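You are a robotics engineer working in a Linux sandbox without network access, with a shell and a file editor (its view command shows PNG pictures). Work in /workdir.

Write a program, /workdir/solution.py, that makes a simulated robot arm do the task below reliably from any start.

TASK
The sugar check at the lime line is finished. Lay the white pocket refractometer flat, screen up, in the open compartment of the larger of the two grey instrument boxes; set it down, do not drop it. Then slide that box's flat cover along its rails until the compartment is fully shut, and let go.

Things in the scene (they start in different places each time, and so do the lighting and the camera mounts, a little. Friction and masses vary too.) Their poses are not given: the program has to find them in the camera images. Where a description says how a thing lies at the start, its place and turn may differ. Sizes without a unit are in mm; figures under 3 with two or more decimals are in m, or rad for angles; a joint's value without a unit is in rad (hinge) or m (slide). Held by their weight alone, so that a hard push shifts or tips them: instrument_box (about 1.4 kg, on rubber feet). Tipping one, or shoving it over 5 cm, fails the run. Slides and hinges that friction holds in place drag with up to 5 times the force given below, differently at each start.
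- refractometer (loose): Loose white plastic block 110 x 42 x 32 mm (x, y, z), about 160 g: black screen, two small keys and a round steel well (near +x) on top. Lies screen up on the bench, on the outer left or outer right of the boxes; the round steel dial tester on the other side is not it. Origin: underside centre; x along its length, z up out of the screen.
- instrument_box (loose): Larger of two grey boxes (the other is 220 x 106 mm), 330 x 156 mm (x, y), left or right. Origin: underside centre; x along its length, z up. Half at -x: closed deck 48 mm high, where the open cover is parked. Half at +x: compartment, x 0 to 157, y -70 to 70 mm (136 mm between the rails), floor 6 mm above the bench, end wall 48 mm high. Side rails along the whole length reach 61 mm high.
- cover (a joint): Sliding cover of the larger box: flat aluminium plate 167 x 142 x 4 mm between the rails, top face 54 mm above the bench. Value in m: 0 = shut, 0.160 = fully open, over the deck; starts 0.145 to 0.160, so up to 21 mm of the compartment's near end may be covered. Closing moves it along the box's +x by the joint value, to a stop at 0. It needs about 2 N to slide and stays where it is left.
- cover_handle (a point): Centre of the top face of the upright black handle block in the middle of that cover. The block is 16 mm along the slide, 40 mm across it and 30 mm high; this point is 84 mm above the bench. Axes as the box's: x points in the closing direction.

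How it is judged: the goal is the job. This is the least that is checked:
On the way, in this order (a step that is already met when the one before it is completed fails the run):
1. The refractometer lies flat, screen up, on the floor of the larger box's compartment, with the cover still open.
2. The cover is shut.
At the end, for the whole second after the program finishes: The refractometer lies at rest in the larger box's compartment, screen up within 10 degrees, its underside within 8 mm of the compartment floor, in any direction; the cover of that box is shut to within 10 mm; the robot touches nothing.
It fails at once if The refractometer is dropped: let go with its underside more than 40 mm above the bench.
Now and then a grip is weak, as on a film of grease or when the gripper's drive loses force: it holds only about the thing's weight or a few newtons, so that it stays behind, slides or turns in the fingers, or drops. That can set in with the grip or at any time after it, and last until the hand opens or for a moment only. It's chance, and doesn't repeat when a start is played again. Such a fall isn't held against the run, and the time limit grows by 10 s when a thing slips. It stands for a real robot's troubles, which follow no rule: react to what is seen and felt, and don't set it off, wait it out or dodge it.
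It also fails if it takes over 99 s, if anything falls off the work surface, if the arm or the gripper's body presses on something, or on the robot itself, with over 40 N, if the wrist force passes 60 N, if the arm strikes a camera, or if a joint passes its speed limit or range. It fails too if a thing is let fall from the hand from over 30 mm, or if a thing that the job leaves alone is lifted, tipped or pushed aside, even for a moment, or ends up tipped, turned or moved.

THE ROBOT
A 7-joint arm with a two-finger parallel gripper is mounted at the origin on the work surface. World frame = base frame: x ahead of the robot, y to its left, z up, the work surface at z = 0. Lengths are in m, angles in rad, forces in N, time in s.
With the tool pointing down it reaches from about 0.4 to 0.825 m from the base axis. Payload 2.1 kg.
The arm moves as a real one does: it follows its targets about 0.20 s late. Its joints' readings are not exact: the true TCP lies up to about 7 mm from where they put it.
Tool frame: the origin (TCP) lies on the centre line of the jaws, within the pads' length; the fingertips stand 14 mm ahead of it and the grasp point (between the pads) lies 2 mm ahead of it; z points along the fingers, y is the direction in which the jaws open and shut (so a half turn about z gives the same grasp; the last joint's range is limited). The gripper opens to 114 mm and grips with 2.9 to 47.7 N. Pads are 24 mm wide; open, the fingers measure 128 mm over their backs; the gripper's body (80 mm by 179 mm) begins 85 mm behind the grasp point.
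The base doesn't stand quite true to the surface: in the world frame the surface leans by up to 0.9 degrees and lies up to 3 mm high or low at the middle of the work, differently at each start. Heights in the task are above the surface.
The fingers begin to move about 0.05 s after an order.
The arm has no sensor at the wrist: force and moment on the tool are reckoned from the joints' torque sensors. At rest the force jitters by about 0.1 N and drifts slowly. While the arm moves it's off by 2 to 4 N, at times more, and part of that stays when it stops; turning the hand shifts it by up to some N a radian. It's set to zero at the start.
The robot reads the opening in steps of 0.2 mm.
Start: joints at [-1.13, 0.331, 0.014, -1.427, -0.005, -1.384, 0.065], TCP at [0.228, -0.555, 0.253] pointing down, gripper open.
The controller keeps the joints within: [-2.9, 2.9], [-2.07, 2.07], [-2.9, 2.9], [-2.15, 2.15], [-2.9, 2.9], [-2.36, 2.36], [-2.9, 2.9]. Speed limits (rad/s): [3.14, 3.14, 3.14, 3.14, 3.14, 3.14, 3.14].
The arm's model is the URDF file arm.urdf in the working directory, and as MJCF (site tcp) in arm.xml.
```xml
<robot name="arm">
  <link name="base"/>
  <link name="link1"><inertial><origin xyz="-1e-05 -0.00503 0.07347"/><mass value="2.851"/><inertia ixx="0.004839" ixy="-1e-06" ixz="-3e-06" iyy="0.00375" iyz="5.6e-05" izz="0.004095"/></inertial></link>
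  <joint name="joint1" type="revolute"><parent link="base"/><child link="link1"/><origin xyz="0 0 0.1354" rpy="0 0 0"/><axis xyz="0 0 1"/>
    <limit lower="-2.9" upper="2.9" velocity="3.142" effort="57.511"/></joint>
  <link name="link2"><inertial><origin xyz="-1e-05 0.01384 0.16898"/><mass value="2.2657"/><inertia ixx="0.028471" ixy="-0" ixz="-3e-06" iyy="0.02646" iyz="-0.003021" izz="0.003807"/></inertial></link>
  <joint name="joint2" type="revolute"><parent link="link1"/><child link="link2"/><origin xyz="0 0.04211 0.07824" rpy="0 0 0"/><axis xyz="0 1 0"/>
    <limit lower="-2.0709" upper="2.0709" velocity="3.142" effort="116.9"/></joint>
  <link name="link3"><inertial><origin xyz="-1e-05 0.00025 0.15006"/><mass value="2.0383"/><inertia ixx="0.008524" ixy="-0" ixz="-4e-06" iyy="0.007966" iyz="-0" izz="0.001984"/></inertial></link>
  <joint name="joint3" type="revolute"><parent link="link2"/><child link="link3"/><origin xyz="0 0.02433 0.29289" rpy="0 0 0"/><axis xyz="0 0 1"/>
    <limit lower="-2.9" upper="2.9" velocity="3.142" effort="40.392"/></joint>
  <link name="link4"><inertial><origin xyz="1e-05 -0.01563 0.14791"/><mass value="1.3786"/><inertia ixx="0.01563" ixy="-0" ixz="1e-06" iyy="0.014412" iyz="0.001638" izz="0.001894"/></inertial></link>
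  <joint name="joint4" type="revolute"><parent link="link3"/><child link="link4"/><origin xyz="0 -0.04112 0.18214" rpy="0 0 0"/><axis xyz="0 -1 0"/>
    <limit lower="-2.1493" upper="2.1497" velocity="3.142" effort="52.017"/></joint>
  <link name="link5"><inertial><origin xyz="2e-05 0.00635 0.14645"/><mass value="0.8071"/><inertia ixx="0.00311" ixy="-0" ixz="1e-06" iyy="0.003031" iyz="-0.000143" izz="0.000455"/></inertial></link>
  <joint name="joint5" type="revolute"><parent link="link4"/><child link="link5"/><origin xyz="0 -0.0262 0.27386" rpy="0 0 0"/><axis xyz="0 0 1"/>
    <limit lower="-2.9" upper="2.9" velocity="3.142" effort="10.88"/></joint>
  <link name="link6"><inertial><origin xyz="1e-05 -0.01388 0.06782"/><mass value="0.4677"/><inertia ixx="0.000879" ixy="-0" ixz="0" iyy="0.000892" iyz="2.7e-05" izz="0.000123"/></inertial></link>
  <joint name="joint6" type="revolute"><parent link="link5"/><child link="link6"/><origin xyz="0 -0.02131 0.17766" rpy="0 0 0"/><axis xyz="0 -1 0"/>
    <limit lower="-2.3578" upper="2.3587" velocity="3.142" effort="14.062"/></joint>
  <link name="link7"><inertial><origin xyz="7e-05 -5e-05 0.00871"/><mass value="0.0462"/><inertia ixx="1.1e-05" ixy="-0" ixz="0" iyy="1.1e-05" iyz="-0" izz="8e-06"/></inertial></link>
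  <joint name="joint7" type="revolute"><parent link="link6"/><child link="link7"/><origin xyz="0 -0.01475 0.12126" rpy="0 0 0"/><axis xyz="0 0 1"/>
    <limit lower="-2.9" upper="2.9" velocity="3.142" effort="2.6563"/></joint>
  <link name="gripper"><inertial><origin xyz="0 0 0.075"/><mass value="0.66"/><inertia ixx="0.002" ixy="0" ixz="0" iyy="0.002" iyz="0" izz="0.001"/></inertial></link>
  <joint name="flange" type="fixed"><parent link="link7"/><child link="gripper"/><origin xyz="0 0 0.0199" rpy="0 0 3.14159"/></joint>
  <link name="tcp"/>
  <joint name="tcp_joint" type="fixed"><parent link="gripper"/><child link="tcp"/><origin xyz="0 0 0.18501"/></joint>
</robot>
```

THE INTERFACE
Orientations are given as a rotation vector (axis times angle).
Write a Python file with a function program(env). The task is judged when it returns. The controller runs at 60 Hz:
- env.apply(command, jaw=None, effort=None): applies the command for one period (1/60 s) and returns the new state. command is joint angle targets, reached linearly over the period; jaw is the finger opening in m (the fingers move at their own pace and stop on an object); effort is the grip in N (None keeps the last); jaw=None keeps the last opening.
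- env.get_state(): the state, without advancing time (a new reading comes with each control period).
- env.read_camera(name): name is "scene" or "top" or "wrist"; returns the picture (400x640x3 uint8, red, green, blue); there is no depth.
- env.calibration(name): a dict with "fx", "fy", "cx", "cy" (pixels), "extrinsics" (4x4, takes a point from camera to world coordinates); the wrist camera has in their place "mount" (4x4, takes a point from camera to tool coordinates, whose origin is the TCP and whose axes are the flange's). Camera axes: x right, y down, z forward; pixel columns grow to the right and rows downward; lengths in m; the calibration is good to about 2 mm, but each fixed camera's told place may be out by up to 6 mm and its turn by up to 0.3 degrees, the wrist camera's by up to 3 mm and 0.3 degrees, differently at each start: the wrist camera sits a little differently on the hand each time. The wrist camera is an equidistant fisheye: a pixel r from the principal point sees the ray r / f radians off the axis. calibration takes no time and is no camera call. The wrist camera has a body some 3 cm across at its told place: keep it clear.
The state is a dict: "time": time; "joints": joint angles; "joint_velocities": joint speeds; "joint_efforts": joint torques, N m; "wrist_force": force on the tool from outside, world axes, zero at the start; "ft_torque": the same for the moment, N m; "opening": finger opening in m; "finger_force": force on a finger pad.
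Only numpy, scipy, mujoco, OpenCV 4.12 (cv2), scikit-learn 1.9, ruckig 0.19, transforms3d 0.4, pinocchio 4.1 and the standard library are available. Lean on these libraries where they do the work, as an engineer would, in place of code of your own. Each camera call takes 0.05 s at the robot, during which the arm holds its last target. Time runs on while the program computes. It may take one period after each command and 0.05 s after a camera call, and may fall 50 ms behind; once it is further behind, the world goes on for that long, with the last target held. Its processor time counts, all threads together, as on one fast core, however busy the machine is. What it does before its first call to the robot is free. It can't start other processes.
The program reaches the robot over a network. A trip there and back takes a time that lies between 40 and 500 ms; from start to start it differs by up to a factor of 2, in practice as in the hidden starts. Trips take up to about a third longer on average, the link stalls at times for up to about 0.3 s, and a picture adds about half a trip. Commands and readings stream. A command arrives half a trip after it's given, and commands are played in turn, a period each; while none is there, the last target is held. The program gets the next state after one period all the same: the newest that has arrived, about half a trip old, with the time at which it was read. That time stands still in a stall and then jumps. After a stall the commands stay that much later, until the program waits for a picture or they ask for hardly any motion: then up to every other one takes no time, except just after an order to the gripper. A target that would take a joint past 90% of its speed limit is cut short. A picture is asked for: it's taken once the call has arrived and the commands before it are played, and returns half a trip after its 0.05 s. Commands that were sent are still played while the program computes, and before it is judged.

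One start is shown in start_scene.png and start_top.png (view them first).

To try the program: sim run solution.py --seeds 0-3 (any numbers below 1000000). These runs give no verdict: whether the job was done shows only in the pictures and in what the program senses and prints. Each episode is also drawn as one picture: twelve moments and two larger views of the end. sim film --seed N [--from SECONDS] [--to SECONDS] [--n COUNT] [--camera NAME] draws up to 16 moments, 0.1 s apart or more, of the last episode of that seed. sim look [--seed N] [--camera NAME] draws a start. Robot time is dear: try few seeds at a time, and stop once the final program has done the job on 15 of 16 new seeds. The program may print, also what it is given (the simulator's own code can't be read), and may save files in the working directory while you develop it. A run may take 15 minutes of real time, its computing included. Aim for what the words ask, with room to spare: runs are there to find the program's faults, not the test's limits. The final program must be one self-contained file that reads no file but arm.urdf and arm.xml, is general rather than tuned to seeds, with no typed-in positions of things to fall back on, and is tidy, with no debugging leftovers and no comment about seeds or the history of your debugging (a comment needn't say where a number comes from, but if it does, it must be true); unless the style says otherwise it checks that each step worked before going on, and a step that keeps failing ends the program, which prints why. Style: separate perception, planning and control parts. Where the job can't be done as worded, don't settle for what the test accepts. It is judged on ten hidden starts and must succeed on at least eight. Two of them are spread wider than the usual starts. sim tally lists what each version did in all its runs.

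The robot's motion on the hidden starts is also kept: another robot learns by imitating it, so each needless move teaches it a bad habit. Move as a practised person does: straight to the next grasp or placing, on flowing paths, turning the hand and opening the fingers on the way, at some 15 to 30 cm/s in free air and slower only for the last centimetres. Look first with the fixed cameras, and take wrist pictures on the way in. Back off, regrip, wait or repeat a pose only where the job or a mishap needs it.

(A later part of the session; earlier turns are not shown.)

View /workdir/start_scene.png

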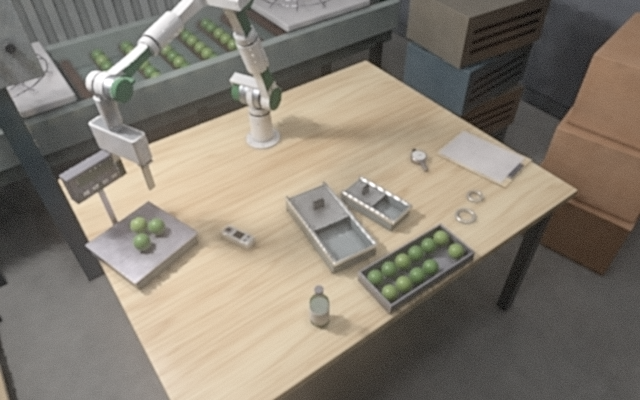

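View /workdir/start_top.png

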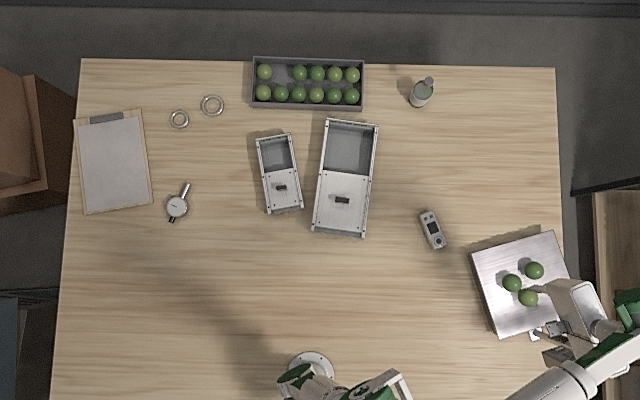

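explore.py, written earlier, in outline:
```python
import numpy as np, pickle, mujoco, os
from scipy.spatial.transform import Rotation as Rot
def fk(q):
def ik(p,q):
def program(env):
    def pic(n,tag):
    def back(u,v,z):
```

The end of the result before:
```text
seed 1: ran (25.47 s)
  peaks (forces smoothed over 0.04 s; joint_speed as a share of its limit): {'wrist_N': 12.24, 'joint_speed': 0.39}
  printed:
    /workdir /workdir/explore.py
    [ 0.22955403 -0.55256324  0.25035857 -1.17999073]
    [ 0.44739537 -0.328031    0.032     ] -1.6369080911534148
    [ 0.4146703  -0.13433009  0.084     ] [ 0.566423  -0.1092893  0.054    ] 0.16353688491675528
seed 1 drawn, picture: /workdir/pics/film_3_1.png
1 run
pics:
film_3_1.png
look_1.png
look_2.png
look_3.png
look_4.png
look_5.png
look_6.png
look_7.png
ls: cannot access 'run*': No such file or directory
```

```bash
cd /workdir; python3 -c "
import cv2,numpy as np,pickle,glob
d=pickle.load(open('data/explore1.pkl','rb'))
P=[p for p in d['pics'] if p['cam']=='wrist'][1:]
print([p['tag'] for p in P])
im=[p['im'][:,:,::-1] for p in P]
cv2.imwrite('m.png',np.vstack([np.hstack(im[i:i+3]) for i in (0,3,6)]))
for p in d['pics']: cv2.imwrite('data/e1_%s_%s.png'%(p['cam'],p['tag']),p['im'][:,:,::-1])
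import matplotlib
"
```

View /workdir/m.png

View /workdir/pics/film_3_1.png

```text
['hover_moving', 'hover', 'low', 'at', 'held', 'box', 'boxempty', 'handle', 'handle2']
Traceback (most recent call last):
  File "<string>", line 9, in <module>
    import matplotlib
ModuleNotFoundError: No module named 'matplotlib'
```

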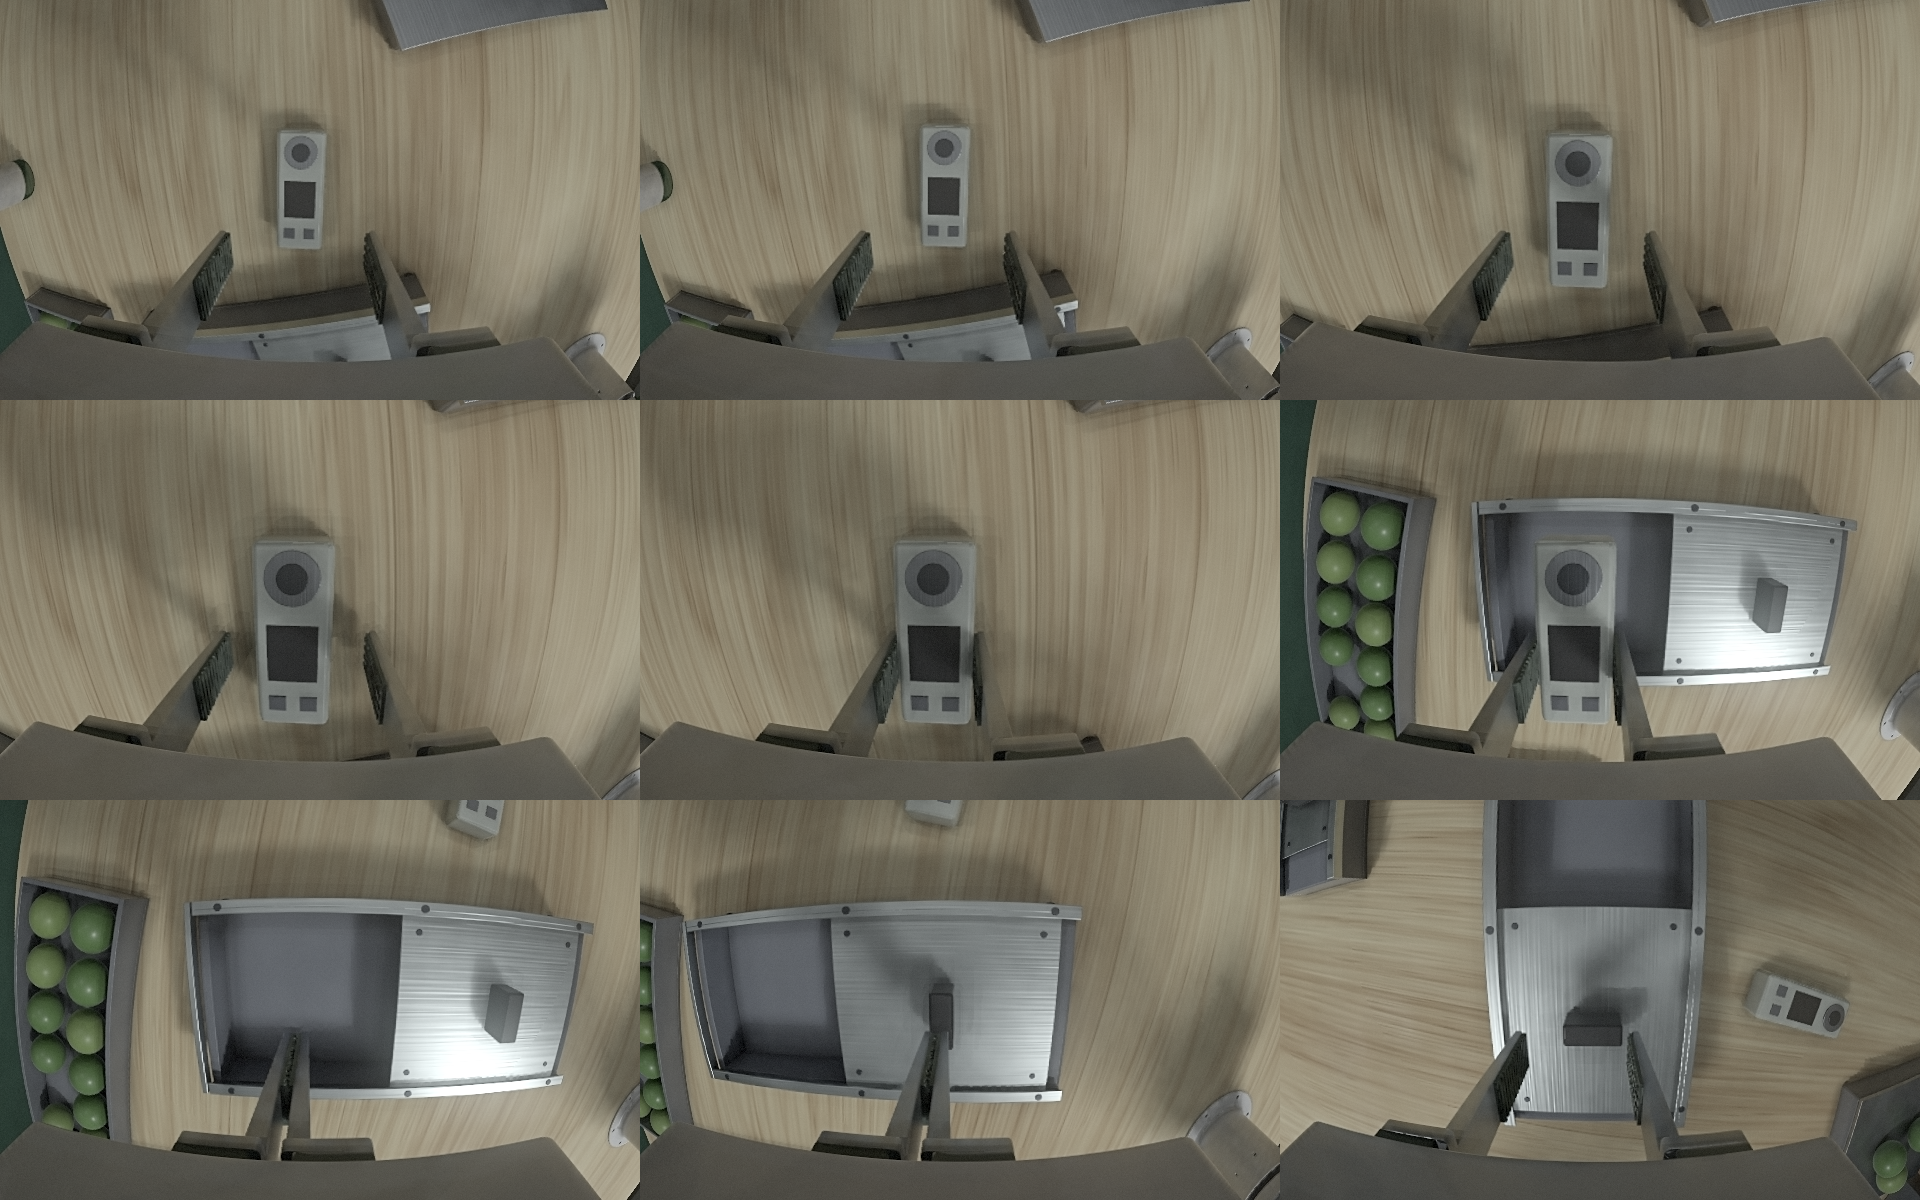

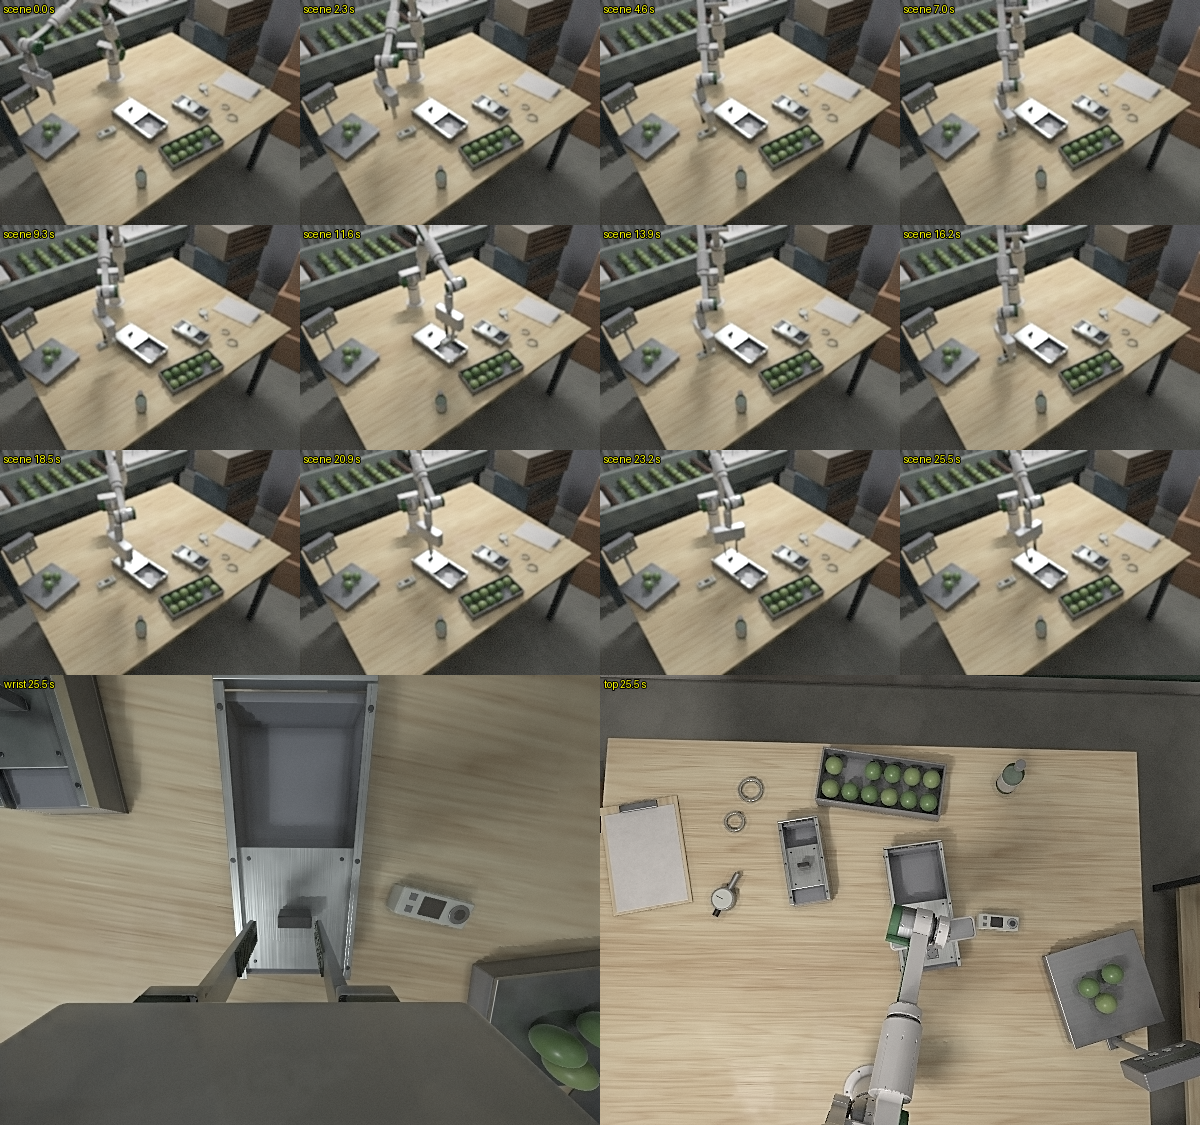

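```bash
cd /workdir; cat > an1.py <<'E'
import cv2,numpy as np,pickle
from explore import fk
np.set_printoptions(precision=2,suppress=True,linewidth=200)
d=pickle.load(open('data/explore1.pkl','rb'))
for p in d['pics']:
    print(p['cam'],p['tag'],p['i'],p['before']['time'],p['after']['time'],fk(p['before']['joints'])[:3,3]*1e3,fk(p['after']['joints'])[:3,3]*1e3)
for i,(x,q,s) in enumerate(d['log'][:1000]):
    if i%8==0: print(i,round(s['time'],3),x[:3]*1e3,fk(s['joints'])[:3,3]*1e3,s['wrist_force'],round(s['opening']*1e3,1),round(s['finger_force'],1))
E
python3 an1.py
cat > an2.py <<'E'
import cv2,numpy as np,pickle
from explore import fk
d=pickle.load(open('data/explore1.pkl','rb'));c=d['cal']['wrist']
def rect(p,z,ctr,yaw,sx,sy,res):
    T=np.linalg.inv(fk(p['after']['joints'])@c['mount'])
    X,Y=np.meshgrid(np.arange(-sx,sx,res),np.arange(sy,-sy,-res))
    P=np.stack([ctr[0]+X*np.cos(yaw)-Y*np.sin(yaw),ctr[1]+X*np.sin(yaw)+Y*np.cos(yaw),X*0+z],-1)@T[:3,:3].T+T[:3,3]
    r=np.hypot(P[...,0],P[...,1]);th=np.arctan2(r,P[...,2])
    return cv2.remap(p['im'][:,:,::-1].copy(),(c['cx']+c['fx']*th*P[...,0]/r).astype('f4'),(c['cy']+c['fy']*th*P[...,1]/r).astype('f4'),cv2.INTER_CUBIC)
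P={p['tag']:p for p in d['pics'] if p['cam']=='wrist'}
cv2.imwrite('m.png',np.vstack([rect(P[t],.061,(.49,-.122),.1635,.2,.1,.00025) for t in('boxempty','handle')]))
cv2.imwrite('m2.png',np.vstack([rect(P[t],.032,(.447,-.328),-1.637,.08,.035,.000125) for t in('hover','at')]))
cv2.imwrite('m3.png',np.hstack([cv2.resize(P[t]['im'][200:380,180:420,::-1],None,fx=4,fy=4,interpolation=cv2.INTER_CUBIC) for t in('hover','boxempty')]))
E
python3 an2.py
```

View /workdir/m.png

View /workdir/m2.png

View /workdir/m3.png

```text
top start 0 0.0 0.275 [ 229.55 -552.56  250.36] [ 229.09 -552.74  250.35]
wrist start 0 0.275 0.6583 [ 229.09 -552.74  250.35] [ 229.18 -552.73  250.37]
wrist hover_moving 107 2.4417 2.8333 [ 415.36 -361.49  159.39] [ 447.79 -327.4   142.43]
wrist hover 107 2.8333 3.2167 [ 447.79 -327.4   142.43] [ 446.84 -328.84  140.15]
wrist low 166 4.2 4.5917 [ 446.78 -327.6    76.45] [ 447.53 -328.11   70.38]
wrist at 240 5.825 6.2167 [ 447.23 -327.97   30.18] [ 447.44 -328.08   28.12]
wrist held 308 7.35 7.7417 [ 447.88 -328.23   28.  ] [ 447.88 -328.22   27.99]
wrist box 464 10.3417 10.7333 [ 564.84 -113.2   141.72] [ 565.41 -109.31  140.11]
scene box 464 10.7333 11.1167 [ 565.41 -109.31  140.11] [ 566.2  -109.56  139.99]
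top box 464 11.1167 11.5 [ 566.2  -109.56  139.99] [ 566.38 -109.29  139.99]
wrist boxempty 925 19.1833 19.575 [ 565.14 -112.65  122.09] [ 566.   -109.43  120.11]
wrist handle 1004 20.8917 21.2833 [ 420.9  -137.05  120.72] [ 415.49 -132.85  119.96]
scene handle 1004 21.2833 21.6583 [ 415.49 -132.85  119.96] [ 414.97 -133.75  119.99]
wrist handle2 1125 23.675 24.0583 [ 414.65 -134.37  119.99] [ 414.66 -134.38  119.99]
0 0.675 [ 229.55 -552.56  250.36] [ 229.2  -552.71  250.37] [-0.11  0.53  0.14] 113.6 0.0
8 0.808 [ 230.46 -551.63  249.9 ] [ 229.24 -552.7   250.36] [-0.45  0.49 -0.12] 113.6 0.0
16 0.942 [ 239.81 -541.99  245.16] [ 229.26 -552.69  250.36] [-0.54  1.07 -0.19] 113.4 0.0
24 1.075 [ 259.51 -521.69  235.18] [ 228.89 -552.82  250.71] [-0.44  0.53  0.17] 100.0 0.0
32 1.208 [ 281.29 -499.24  224.15] [ 230.68 -550.76  249.38] [-0.82 -0.15  1.18] 83.3 0.0
40 1.342 [ 303.08 -476.78  213.11] [ 239.69 -541.1   244.39] [-0.7  -1.52  1.39] 80.2 0.0
48 1.475 [ 324.86 -454.33  202.08] [ 256.87 -523.48  235.74] [-0.63 -0.55  0.97] 80.1 0.0
56 1.608 [ 346.64 -431.88  191.04] [ 280.51 -501.    225.22] [-0.07  0.31 -0.14] 80.1 0.0
64 1.742 [ 368.43 -409.42  180.  ] [ 302.12 -478.8   214.44] [-1.35 -0.91  0.56] 80.1 0.0
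72 1.875 [ 390.21 -386.97  168.97] [ 322.87 -457.    203.42] [-1.03 -0.57  0.73] 80.1 0.0
80 2.008 [ 412.   -364.52  157.93] [ 344.77 -434.48  192.42] [-0.93 -0.37  0.79] 80.1 0.0
88 2.142 [ 432.87 -343.    147.36] [ 366.56 -412.02  182.34] [-2.1  -0.64 -0.41] 80.1 0.0
96 2.275 [ 445.31 -330.18  141.06] [ 388.31 -389.49  172.82] [-1.45 -0.48  0.63] 80.1 0.0
104 2.408 [ 447.39 -328.03  140.  ] [ 410.02 -367.    162.06] [-1.64  0.74  0.06] 80.1 0.0
112 3.308 [ 447.4  -328.03  139.78] [ 446.33 -329.38  140.1 ] [-1.15  0.9   0.35] 80.1 0.0
120 3.45 [ 447.4  -328.03  132.07] [ 446.69 -328.79  140.02] [-1.55  0.78  0.52] 80.1 0.0
128 3.583 [ 447.4  -328.03  106.93] [ 447.04 -328.39  140.01] [-1.15  1.04  0.07] 80.1 0.0
136 3.717 [ 447.4  -328.03   80.15] [ 447.4  -328.25  139.01] [-1.24  0.93  0.14] 80.1 0.0
144 3.85 [ 447.4  -328.03   70.45] [ 447.8  -328.28  129.73] [-0.97  0.8   1.19] 80.1 0.0
152 3.983 [ 447.4  -328.03   70.  ] [ 447.66 -328.13  107.39] [-1.59  0.01  1.32] 80.1 0.0
160 4.117 [ 447.4  -328.03   70.  ] [ 446.98 -327.7    84.66] [-0.02  0.14  0.06] 80.1 0.0
168 4.642 [ 447.4  -328.03   70.  ] [ 447.49 -328.08   70.28] [-2.03  0.1   0.43] 80.1 0.0
176 4.775 [ 447.4  -328.03   68.99] [ 447.44 -328.09   70.15] [-2.03  0.34  0.5 ] 80.1 0.0
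184 4.908 [ 447.4  -328.03   63.  ] [ 447.44 -328.02   70.05] [-1.97  0.19  0.56] 80.1 0.0
192 5.042 [ 447.4  -328.03   52.94] [ 447.41 -328.05   69.94] [-1.92  0.28  0.77] 80.1 0.0
200 5.175 [ 447.4  -328.03   42.44] [ 447.52 -328.1    68.35] [-1.71  0.6   1.57] 80.1 0.0
208 5.308 [ 447.4  -328.03   32.94] [ 447.53 -328.14   62.58] [-1.11  1.05  1.72] 80.1 0.0
216 5.442 [ 447.4  -328.03   28.44] [ 447.38 -328.06   53.42] [-1.33 -0.62  2.13] 80.1 0.0
224 5.575 [ 447.4  -328.03   28.  ] [ 447.33 -328.     43.31] [-0.87 -0.16  1.58] 80.1 0.0
232 5.7 [ 447.4  -328.03   28.  ] [ 447.21 -327.96   34.93] [-1.65 -0.1   1.37] 80.1 0.0
240 6.233 [ 447.4  -328.03   28.  ] [ 447.47 -328.09   28.13] [-1.97  0.03  1.44] 80.1 0.0
248 6.367 [ 447.4  -328.03   28.  ] [ 447.4  -328.08   28.07] [-2.19 -0.04  1.38] 80.1 0.0
256 6.5 [ 447.4  -328.03   28.  ] [ 447.37 -328.05   28.01] [-2.1   0.01  1.46] 79.9 0.0
264 6.633 [ 447.4  -328.03   28.  ] [ 447.37 -328.05   28.01] [-1.98  0.12  1.44] 66.5 0.0
272 6.767 [ 447.4  -328.03   28.  ] [ 447.35 -328.07   27.99] [-2.    0.05  1.52] 48.8 0.0
280 6.9 [ 447.4  -328.03   28.  ] [ 447.88 -328.24   28.01] [-1.54  1.07  1.15] 42.2 24.8
288 7.033 [ 447.4  -328.03   28.  ] [ 447.87 -328.25   28.01] [-1.39  0.98  1.27] 42.2 24.8
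296 7.158 [ 447.4  -328.03   28.  ] [ 447.88 -328.26   28.  ] [-1.49  0.89  1.14] 42.2 24.8
304 7.3 [ 447.4  -328.03   28.  ] [ 447.87 -328.22   27.98] [-1.53  0.88  1.18] 42.2 24.8
312 7.825 [ 447.4  -328.03   28.09] [ 447.9  -328.24   28.01] [-1.5   0.94  1.32] 42.2 24.8
320 7.958 [ 447.4  -328.03   34.08] [ 447.88 -328.21   27.98] [-1.52  0.81  1.23] 42.2 24.8
328 8.092 [ 447.4  -328.03   57.49] [ 447.87 -328.25   28.01] [-1.5   0.84  1.4 ] 42.2 24.8
336 8.225 [ 447.4  -328.03   90.22] [ 447.83 -328.2    27.99] [-0.97  0.51  0.59] 42.2 24.8
344 8.358 [ 447.4  -328.03  121.25] [ 442.81 -325.1    32.07] [-1.05 -1.23 -3.39] 42.2 24.8
352 8.492 [ 447.4  -328.03  137.84] [ 444.18 -326.1    54.07] [-0.69 -0.14 -2.55] 42.2 24.8
360 8.625 [ 447.4  -328.03  140.  ] [ 445.96 -327.25   84.19] [-1.29  1.14 -2.22] 42.2 24.8
368 8.758 [ 447.61 -327.63  140.  ] [ 445.92 -327.29  112.94] [-0.9   0.63 -2.91] 42.2 24.8
376 8.892 [ 452.29 -319.04  140.  ] [ 446.03 -327.24  130.22] [-1.42  0.29 -1.64] 42.2 24.8
384 9.025 [ 465.29 -295.14  140.  ] [ 445.98 -327.09  136.48] [-1.03 -0.35 -3.53] 42.2 24.8
392 9.158 [ 481.12 -266.05  140.  ] [ 446.47 -326.24  138.38] [-1.07 -1.6  -2.47] 42.2 24.8
400 9.292 [ 496.99 -236.89  140.  ] [ 452.07 -318.52  140.15] [-2.2   0.36 -2.03] 42.2 24.8
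408 9.425 [ 512.86 -207.72  140.  ] [ 464.67 -299.3   141.79] [-1.66 -2.18 -2.51] 42.2 24.8
416 9.558 [ 528.73 -178.56  140.  ] [ 482.73 -268.55  141.74] [-1.14 -1.42 -1.54] 42.2 24.8
424 9.692 [ 544.6 -149.4  140. ] [ 497.78 -239.32  141.77] [-0.21 -0.29 -1.19] 42.2 24.8
432 9.817 [ 558.95 -123.02  140.  ] [ 510.28 -212.54  141.88] [-1.81 -1.36 -1.72] 42.2 24.8
440 9.958 [ 565.76 -110.51  140.  ] [ 527.2  -181.14  142.19] [-0.78 -2.04 -3.09] 42.2 24.8
448 10.092 [ 566.42 -109.29  140.  ] [ 542.91 -152.04  142.27] [-0.59 -0.93 -2.06] 42.2 24.8
456 10.225 [ 566.42 -109.29  140.  ] [ 556.94 -124.73  142.23] [-0.8  -0.19 -3.23] 42.2 24.8
464 11.517 [ 566.42 -109.29  140.  ] [ 566.4  -109.27  140.01] [ 0.62 -0.08 -1.61] 42.2 24.8
472 11.642 [ 565.76 -110.51  140.  ] [ 566.4  -109.31  139.98] [ 0.65 -0.07 -1.68] 42.2 24.8
480 11.783 [ 558.95 -123.02  140.  ] [ 566.4  -109.28  139.99] [ 0.56 -0.13 -1.78] 42.2 24.8
488 11.917 [ 544.6 -149.4  140. ] [ 566.43 -109.28  140.01] [ 0.5  -0.11 -1.76] 42.2 24.8
496 12.05 [ 528.73 -178.56  140.  ] [ 566.45 -110.57  139.96] [ 0.59  0.67 -1.35] 42.2 24.8
504 12.183 [ 512.86 -207.72  140.  ] [ 562.25 -123.86  139.56] [ 0.87  1.8  -2.06] 42.2 24.8
512 12.317 [ 496.99 -236.89  140.  ] [ 546.43 -147.82  139.54] [ 0.48  0.76 -2.13] 42.2 24.8
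520 12.45 [ 481.12 -266.05  140.  ] [ 531.19 -176.07  139.7 ] [-0.02  1.65 -1.42] 42.2 24.8
528 12.583 [ 465.29 -295.14  140.  ] [ 515.43 -205.09  139.77] [ 0.2   2.42 -1.53] 42.2 24.8
536 12.717 [ 452.29 -319.04  140.  ] [ 499.58 -234.32  139.79] [-0.71  0.69 -1.88] 42.2 24.8
544 12.85 [ 447.61 -327.63  140.  ] [ 483.64 -263.63  139.82] [ 0.58  1.97 -1.91] 42.2 24.8
552 12.983 [ 447.4  -328.03  140.  ] [ 466.82 -292.72  139.78] [ 1.09 -0.49 -1.86] 42.2 24.8
560 13.108 [ 447.4  -328.03  137.86] [ 450.98 -316.25  140.13] [-0.43  0.84 -2.19] 42.2 24.8
568 13.25 [ 447.4  -328.03  121.4 ] [ 445.42 -327.25  140.35] [-0.79  1.23 -1.3 ] 42.2 24.8
576 13.383 [ 447.4  -328.03   90.62] [ 447.93 -326.26  140.  ] [-0.64  0.16 -0.93] 42.2 24.8
584 13.517 [ 447.4  -328.03   58.52] [ 451.09 -326.24  137.42] [-1.09  0.57  0.39] 42.2 24.8
592 13.65 [ 447.4  -328.03   37.44] [ 452.35 -329.2   121.37] [-0.14  0.12 -0.46] 42.2 24.8
600 13.775 [ 447.4  -328.03   33.03] [ 449.81 -327.79   95.28] [ 0.14  0.23 -1.8 ] 42.2 24.8
608 13.917 [ 447.4  -328.03   33.  ] [ 449.68 -327.84   63.84] [-1.16  0.42 -2.36] 42.2 24.8
616 14.05 [ 447.4  -328.03   32.76] [ 449.09 -327.46   43.55] [-0.52 -0.03 -0.49] 42.2 24.8
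624 14.183 [ 447.4  -328.03   31.84] [ 448.62 -327.71   36.  ] [-0.1   0.33 -0.69] 42.2 24.8
632 14.317 [ 447.4  -328.03   30.55] [ 448.06 -328.25   34.11] [-0.74  0.62 -0.66] 42.2 24.8
640 14.45 [ 447.4  -328.03   29.24] [ 447.64 -328.46   33.24] [-1.12  0.62 -0.9 ] 42.2 24.8
648 14.583 [ 447.4  -328.03   27.94] [ 447.39 -328.48   32.13] [-0.75  0.79 -0.9 ] 42.2 24.8
656 14.717 [ 447.4  -328.03   26.63] [ 447.21 -328.45   30.76] [-0.49  0.7  -0.57] 42.2 24.8
664 14.85 [ 447.4  -328.03   25.5 ] [ 447.16 -328.44   29.41] [-0.68  0.97 -0.64] 42.2 24.8
672 14.983 [ 447.4  -328.03   25.03] [ 447.12 -328.48   28.08] [-0.91  0.6  -0.57] 42.2 24.8
680 15.117 [ 447.4  -328.03   25.  ] [ 447.18 -328.46   27.95] [-2.76  1.66  7.12] 42.2 24.8
688 15.25 [ 447.4  -328.03   25.  ] [ 447.19 -328.45   27.89] [-3.73  2.7  11.01] 42.2 24.8
696 15.383 [ 447.4  -328.03   25.  ] [ 447.17 -328.46   27.88] [-4.17  2.96 12.29] 42.2 24.8
704 15.517 [ 447.4  -328.03   25.  ] [ 447.16 -328.46   27.88] [-4.31  3.07 12.45] 42.2 24.8
712 15.65 [ 447.4  -328.03   25.  ] [ 447.18 -328.51   27.92] [-4.38  3.07 12.46] 42.2 24.8
720 15.775 [ 447.4  -328.03   25.  ] [ 447.19 -328.47   27.89] [-4.41  3.11 12.45] 42.2 24.8
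728 15.917 [ 447.4  -328.03   25.  ] [ 447.16 -328.48   27.88] [-4.46  3.15 12.49] 42.2 24.8
736 16.05 [ 447.4  -328.03   25.  ] [ 447.16 -328.51   27.87] [-4.58  3.31 10.1 ] 42.3 8.8
744 16.183 [ 447.4  -328.03   25.  ] [ 449.1  -329.72   25.5 ] [-1.18 -0.13  0.77] 55.6 0.0
752 16.317 [ 447.4  -328.03   25.  ] [ 446.51 -328.14   24.93] [-0.33  0.1   0.53] 68.7 0.0
760 16.45 [ 447.4  -328.03   25.  ] [ 446.42 -328.15   24.83] [-0.36 -0.38  0.41] 69.9 0.0
768 16.575 [ 447.4  -328.03   25.  ] [ 446.43 -328.16   24.82] [-0.46 -0.35  0.43] 70.0 0.0
776 16.717 [ 447.4  -328.03   26.37] [ 446.46 -328.13   24.82] [-0.76 -0.25  0.64] 70.0 0.0
784 16.85 [ 447.4  -328.03   40.47] [ 446.51 -328.07   24.82] [-0.77 -0.13  0.66] 70.0 0.0
792 16.983 [ 447.4  -328.03   70.18] [ 446.75 -327.79   24.79] [-1.02 -0.53  0.52] 70.0 0.0
800 17.117 [ 447.4  -328.03  102.95] [ 445.88 -327.     25.26] [-0.69 -0.33 -0.54] 70.0 0.0
808 17.25 [ 447.4  -328.03  129.88] [ 444.24 -325.86   38.79] [-1.02  0.02 -1.57] 70.0 0.0
816 17.383 [ 447.4  -328.03  139.55] [ 445.34 -326.59   65.83] [-0.62 -0.18 -2.22] 70.0 0.0
824 17.508 [ 447.4  -328.03  140.  ] [ 446.34 -327.18   94.69] [-0.76 -0.8  -1.77] 70.0 0.0
832 17.65 [ 448.43 -326.14  139.83] [ 446.78 -327.45  121.74] [-1.25 -0.54 -1.2 ] 70.0 0.0
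840 17.783 [ 456.36 -311.55  138.49] [ 446.9  -327.46  133.96] [-0.62  1.8  -0.59] 69.0 0.0
848 17.917 [ 471.2  -284.28  136.  ] [ 446.92 -327.41  137.69] [-0.58  1.01 -0.57] 54.2 0.0
856 18.05 [ 487.07 -255.12  133.33] [ 448.64 -324.73  138.83] [-1.61 -0.4  -0.7 ] 36.5 0.0
864 18.183 [ 502.94 -225.95  130.67] [ 456.38 -313.88  139.75] [-1.14 -1.94  0.3 ] 18.5 0.0
872 18.317 [ 518.81 -196.79  128.  ] [ 471.03 -287.91  137.66] [-1.7  -2.34  0.13] 2.6 0.0
880 18.442 [ 534.68 -167.62  125.33] [ 487.41 -258.18  135.88] [-2.46 -1.09 -0.1 ] 0.5 0.0
888 18.583 [ 550.45 -138.65  122.68] [ 503.76 -227.75  134.49] [-0.49 -0.9  -0.86] 0.5 0.0
896 18.717 [ 562.6  -116.31  120.64] [ 517.01 -198.21  130.39] [-0.83 -2.3  -1.03] 0.5 0.0
904 18.85 [ 566.32 -109.48  120.02] [ 532.49 -169.33  127.61] [-0.28 -1.58  0.39] 0.5 0.0
912 18.983 [ 566.42 -109.29  120.  ] [ 547.87 -140.57  125.07] [-0.03 -1.08  0.74] 0.5 0.0
920 19.117 [ 566.42 -109.29  120.  ] [ 560.63 -118.03  122.95] [-1.   -0.35  0.16] 0.5 0.0
928 19.642 [ 566.4  -109.29  120.  ] [ 565.6  -109.5   120.05] [ 0.29 -0.57  0.16] 0.5 0.0
936 19.775 [ 562.   -110.02  120.  ] [ 565.03 -109.49  120.03] [ 0.06 -0.79 -0.1 ] 0.5 0.0
944 19.908 [ 540.99 -113.49  120.  ] [ 565.41 -109.45  119.96] [ 0.03 -0.89 -0.2 ] 0.5 0.0
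952 20.042 [ 509.   -118.76  120.  ] [ 565.98 -109.42  120.02] [-0.46 -0.99 -0.24] 0.5 0.0
960 20.175 [ 476.19 -124.18  120.  ] [ 563.22 -109.52  119.38] [0.97 0.38 0.24] 0.5 0.0
968 20.308 [ 443.83 -129.52  120.  ] [ 542.77 -112.92  119.41] [ 1.8   1.09 -1.49] 0.5 0.0
976 20.442 [ 420.68 -133.34  120.  ] [ 514.11 -118.12  120.  ] [ 1.96 -0.07 -0.15] 0.5 0.0
984 20.567 [ 414.76 -134.32  120.  ] [ 484.34 -123.3   120.38] [ 1.69 -0.13  0.2 ] 0.5 0.0
992 20.7 [ 414.67 -134.33  120.  ] [ 450.88 -128.43  120.71] [0.14 0.49 1.3 ] 0.5 0.0
```

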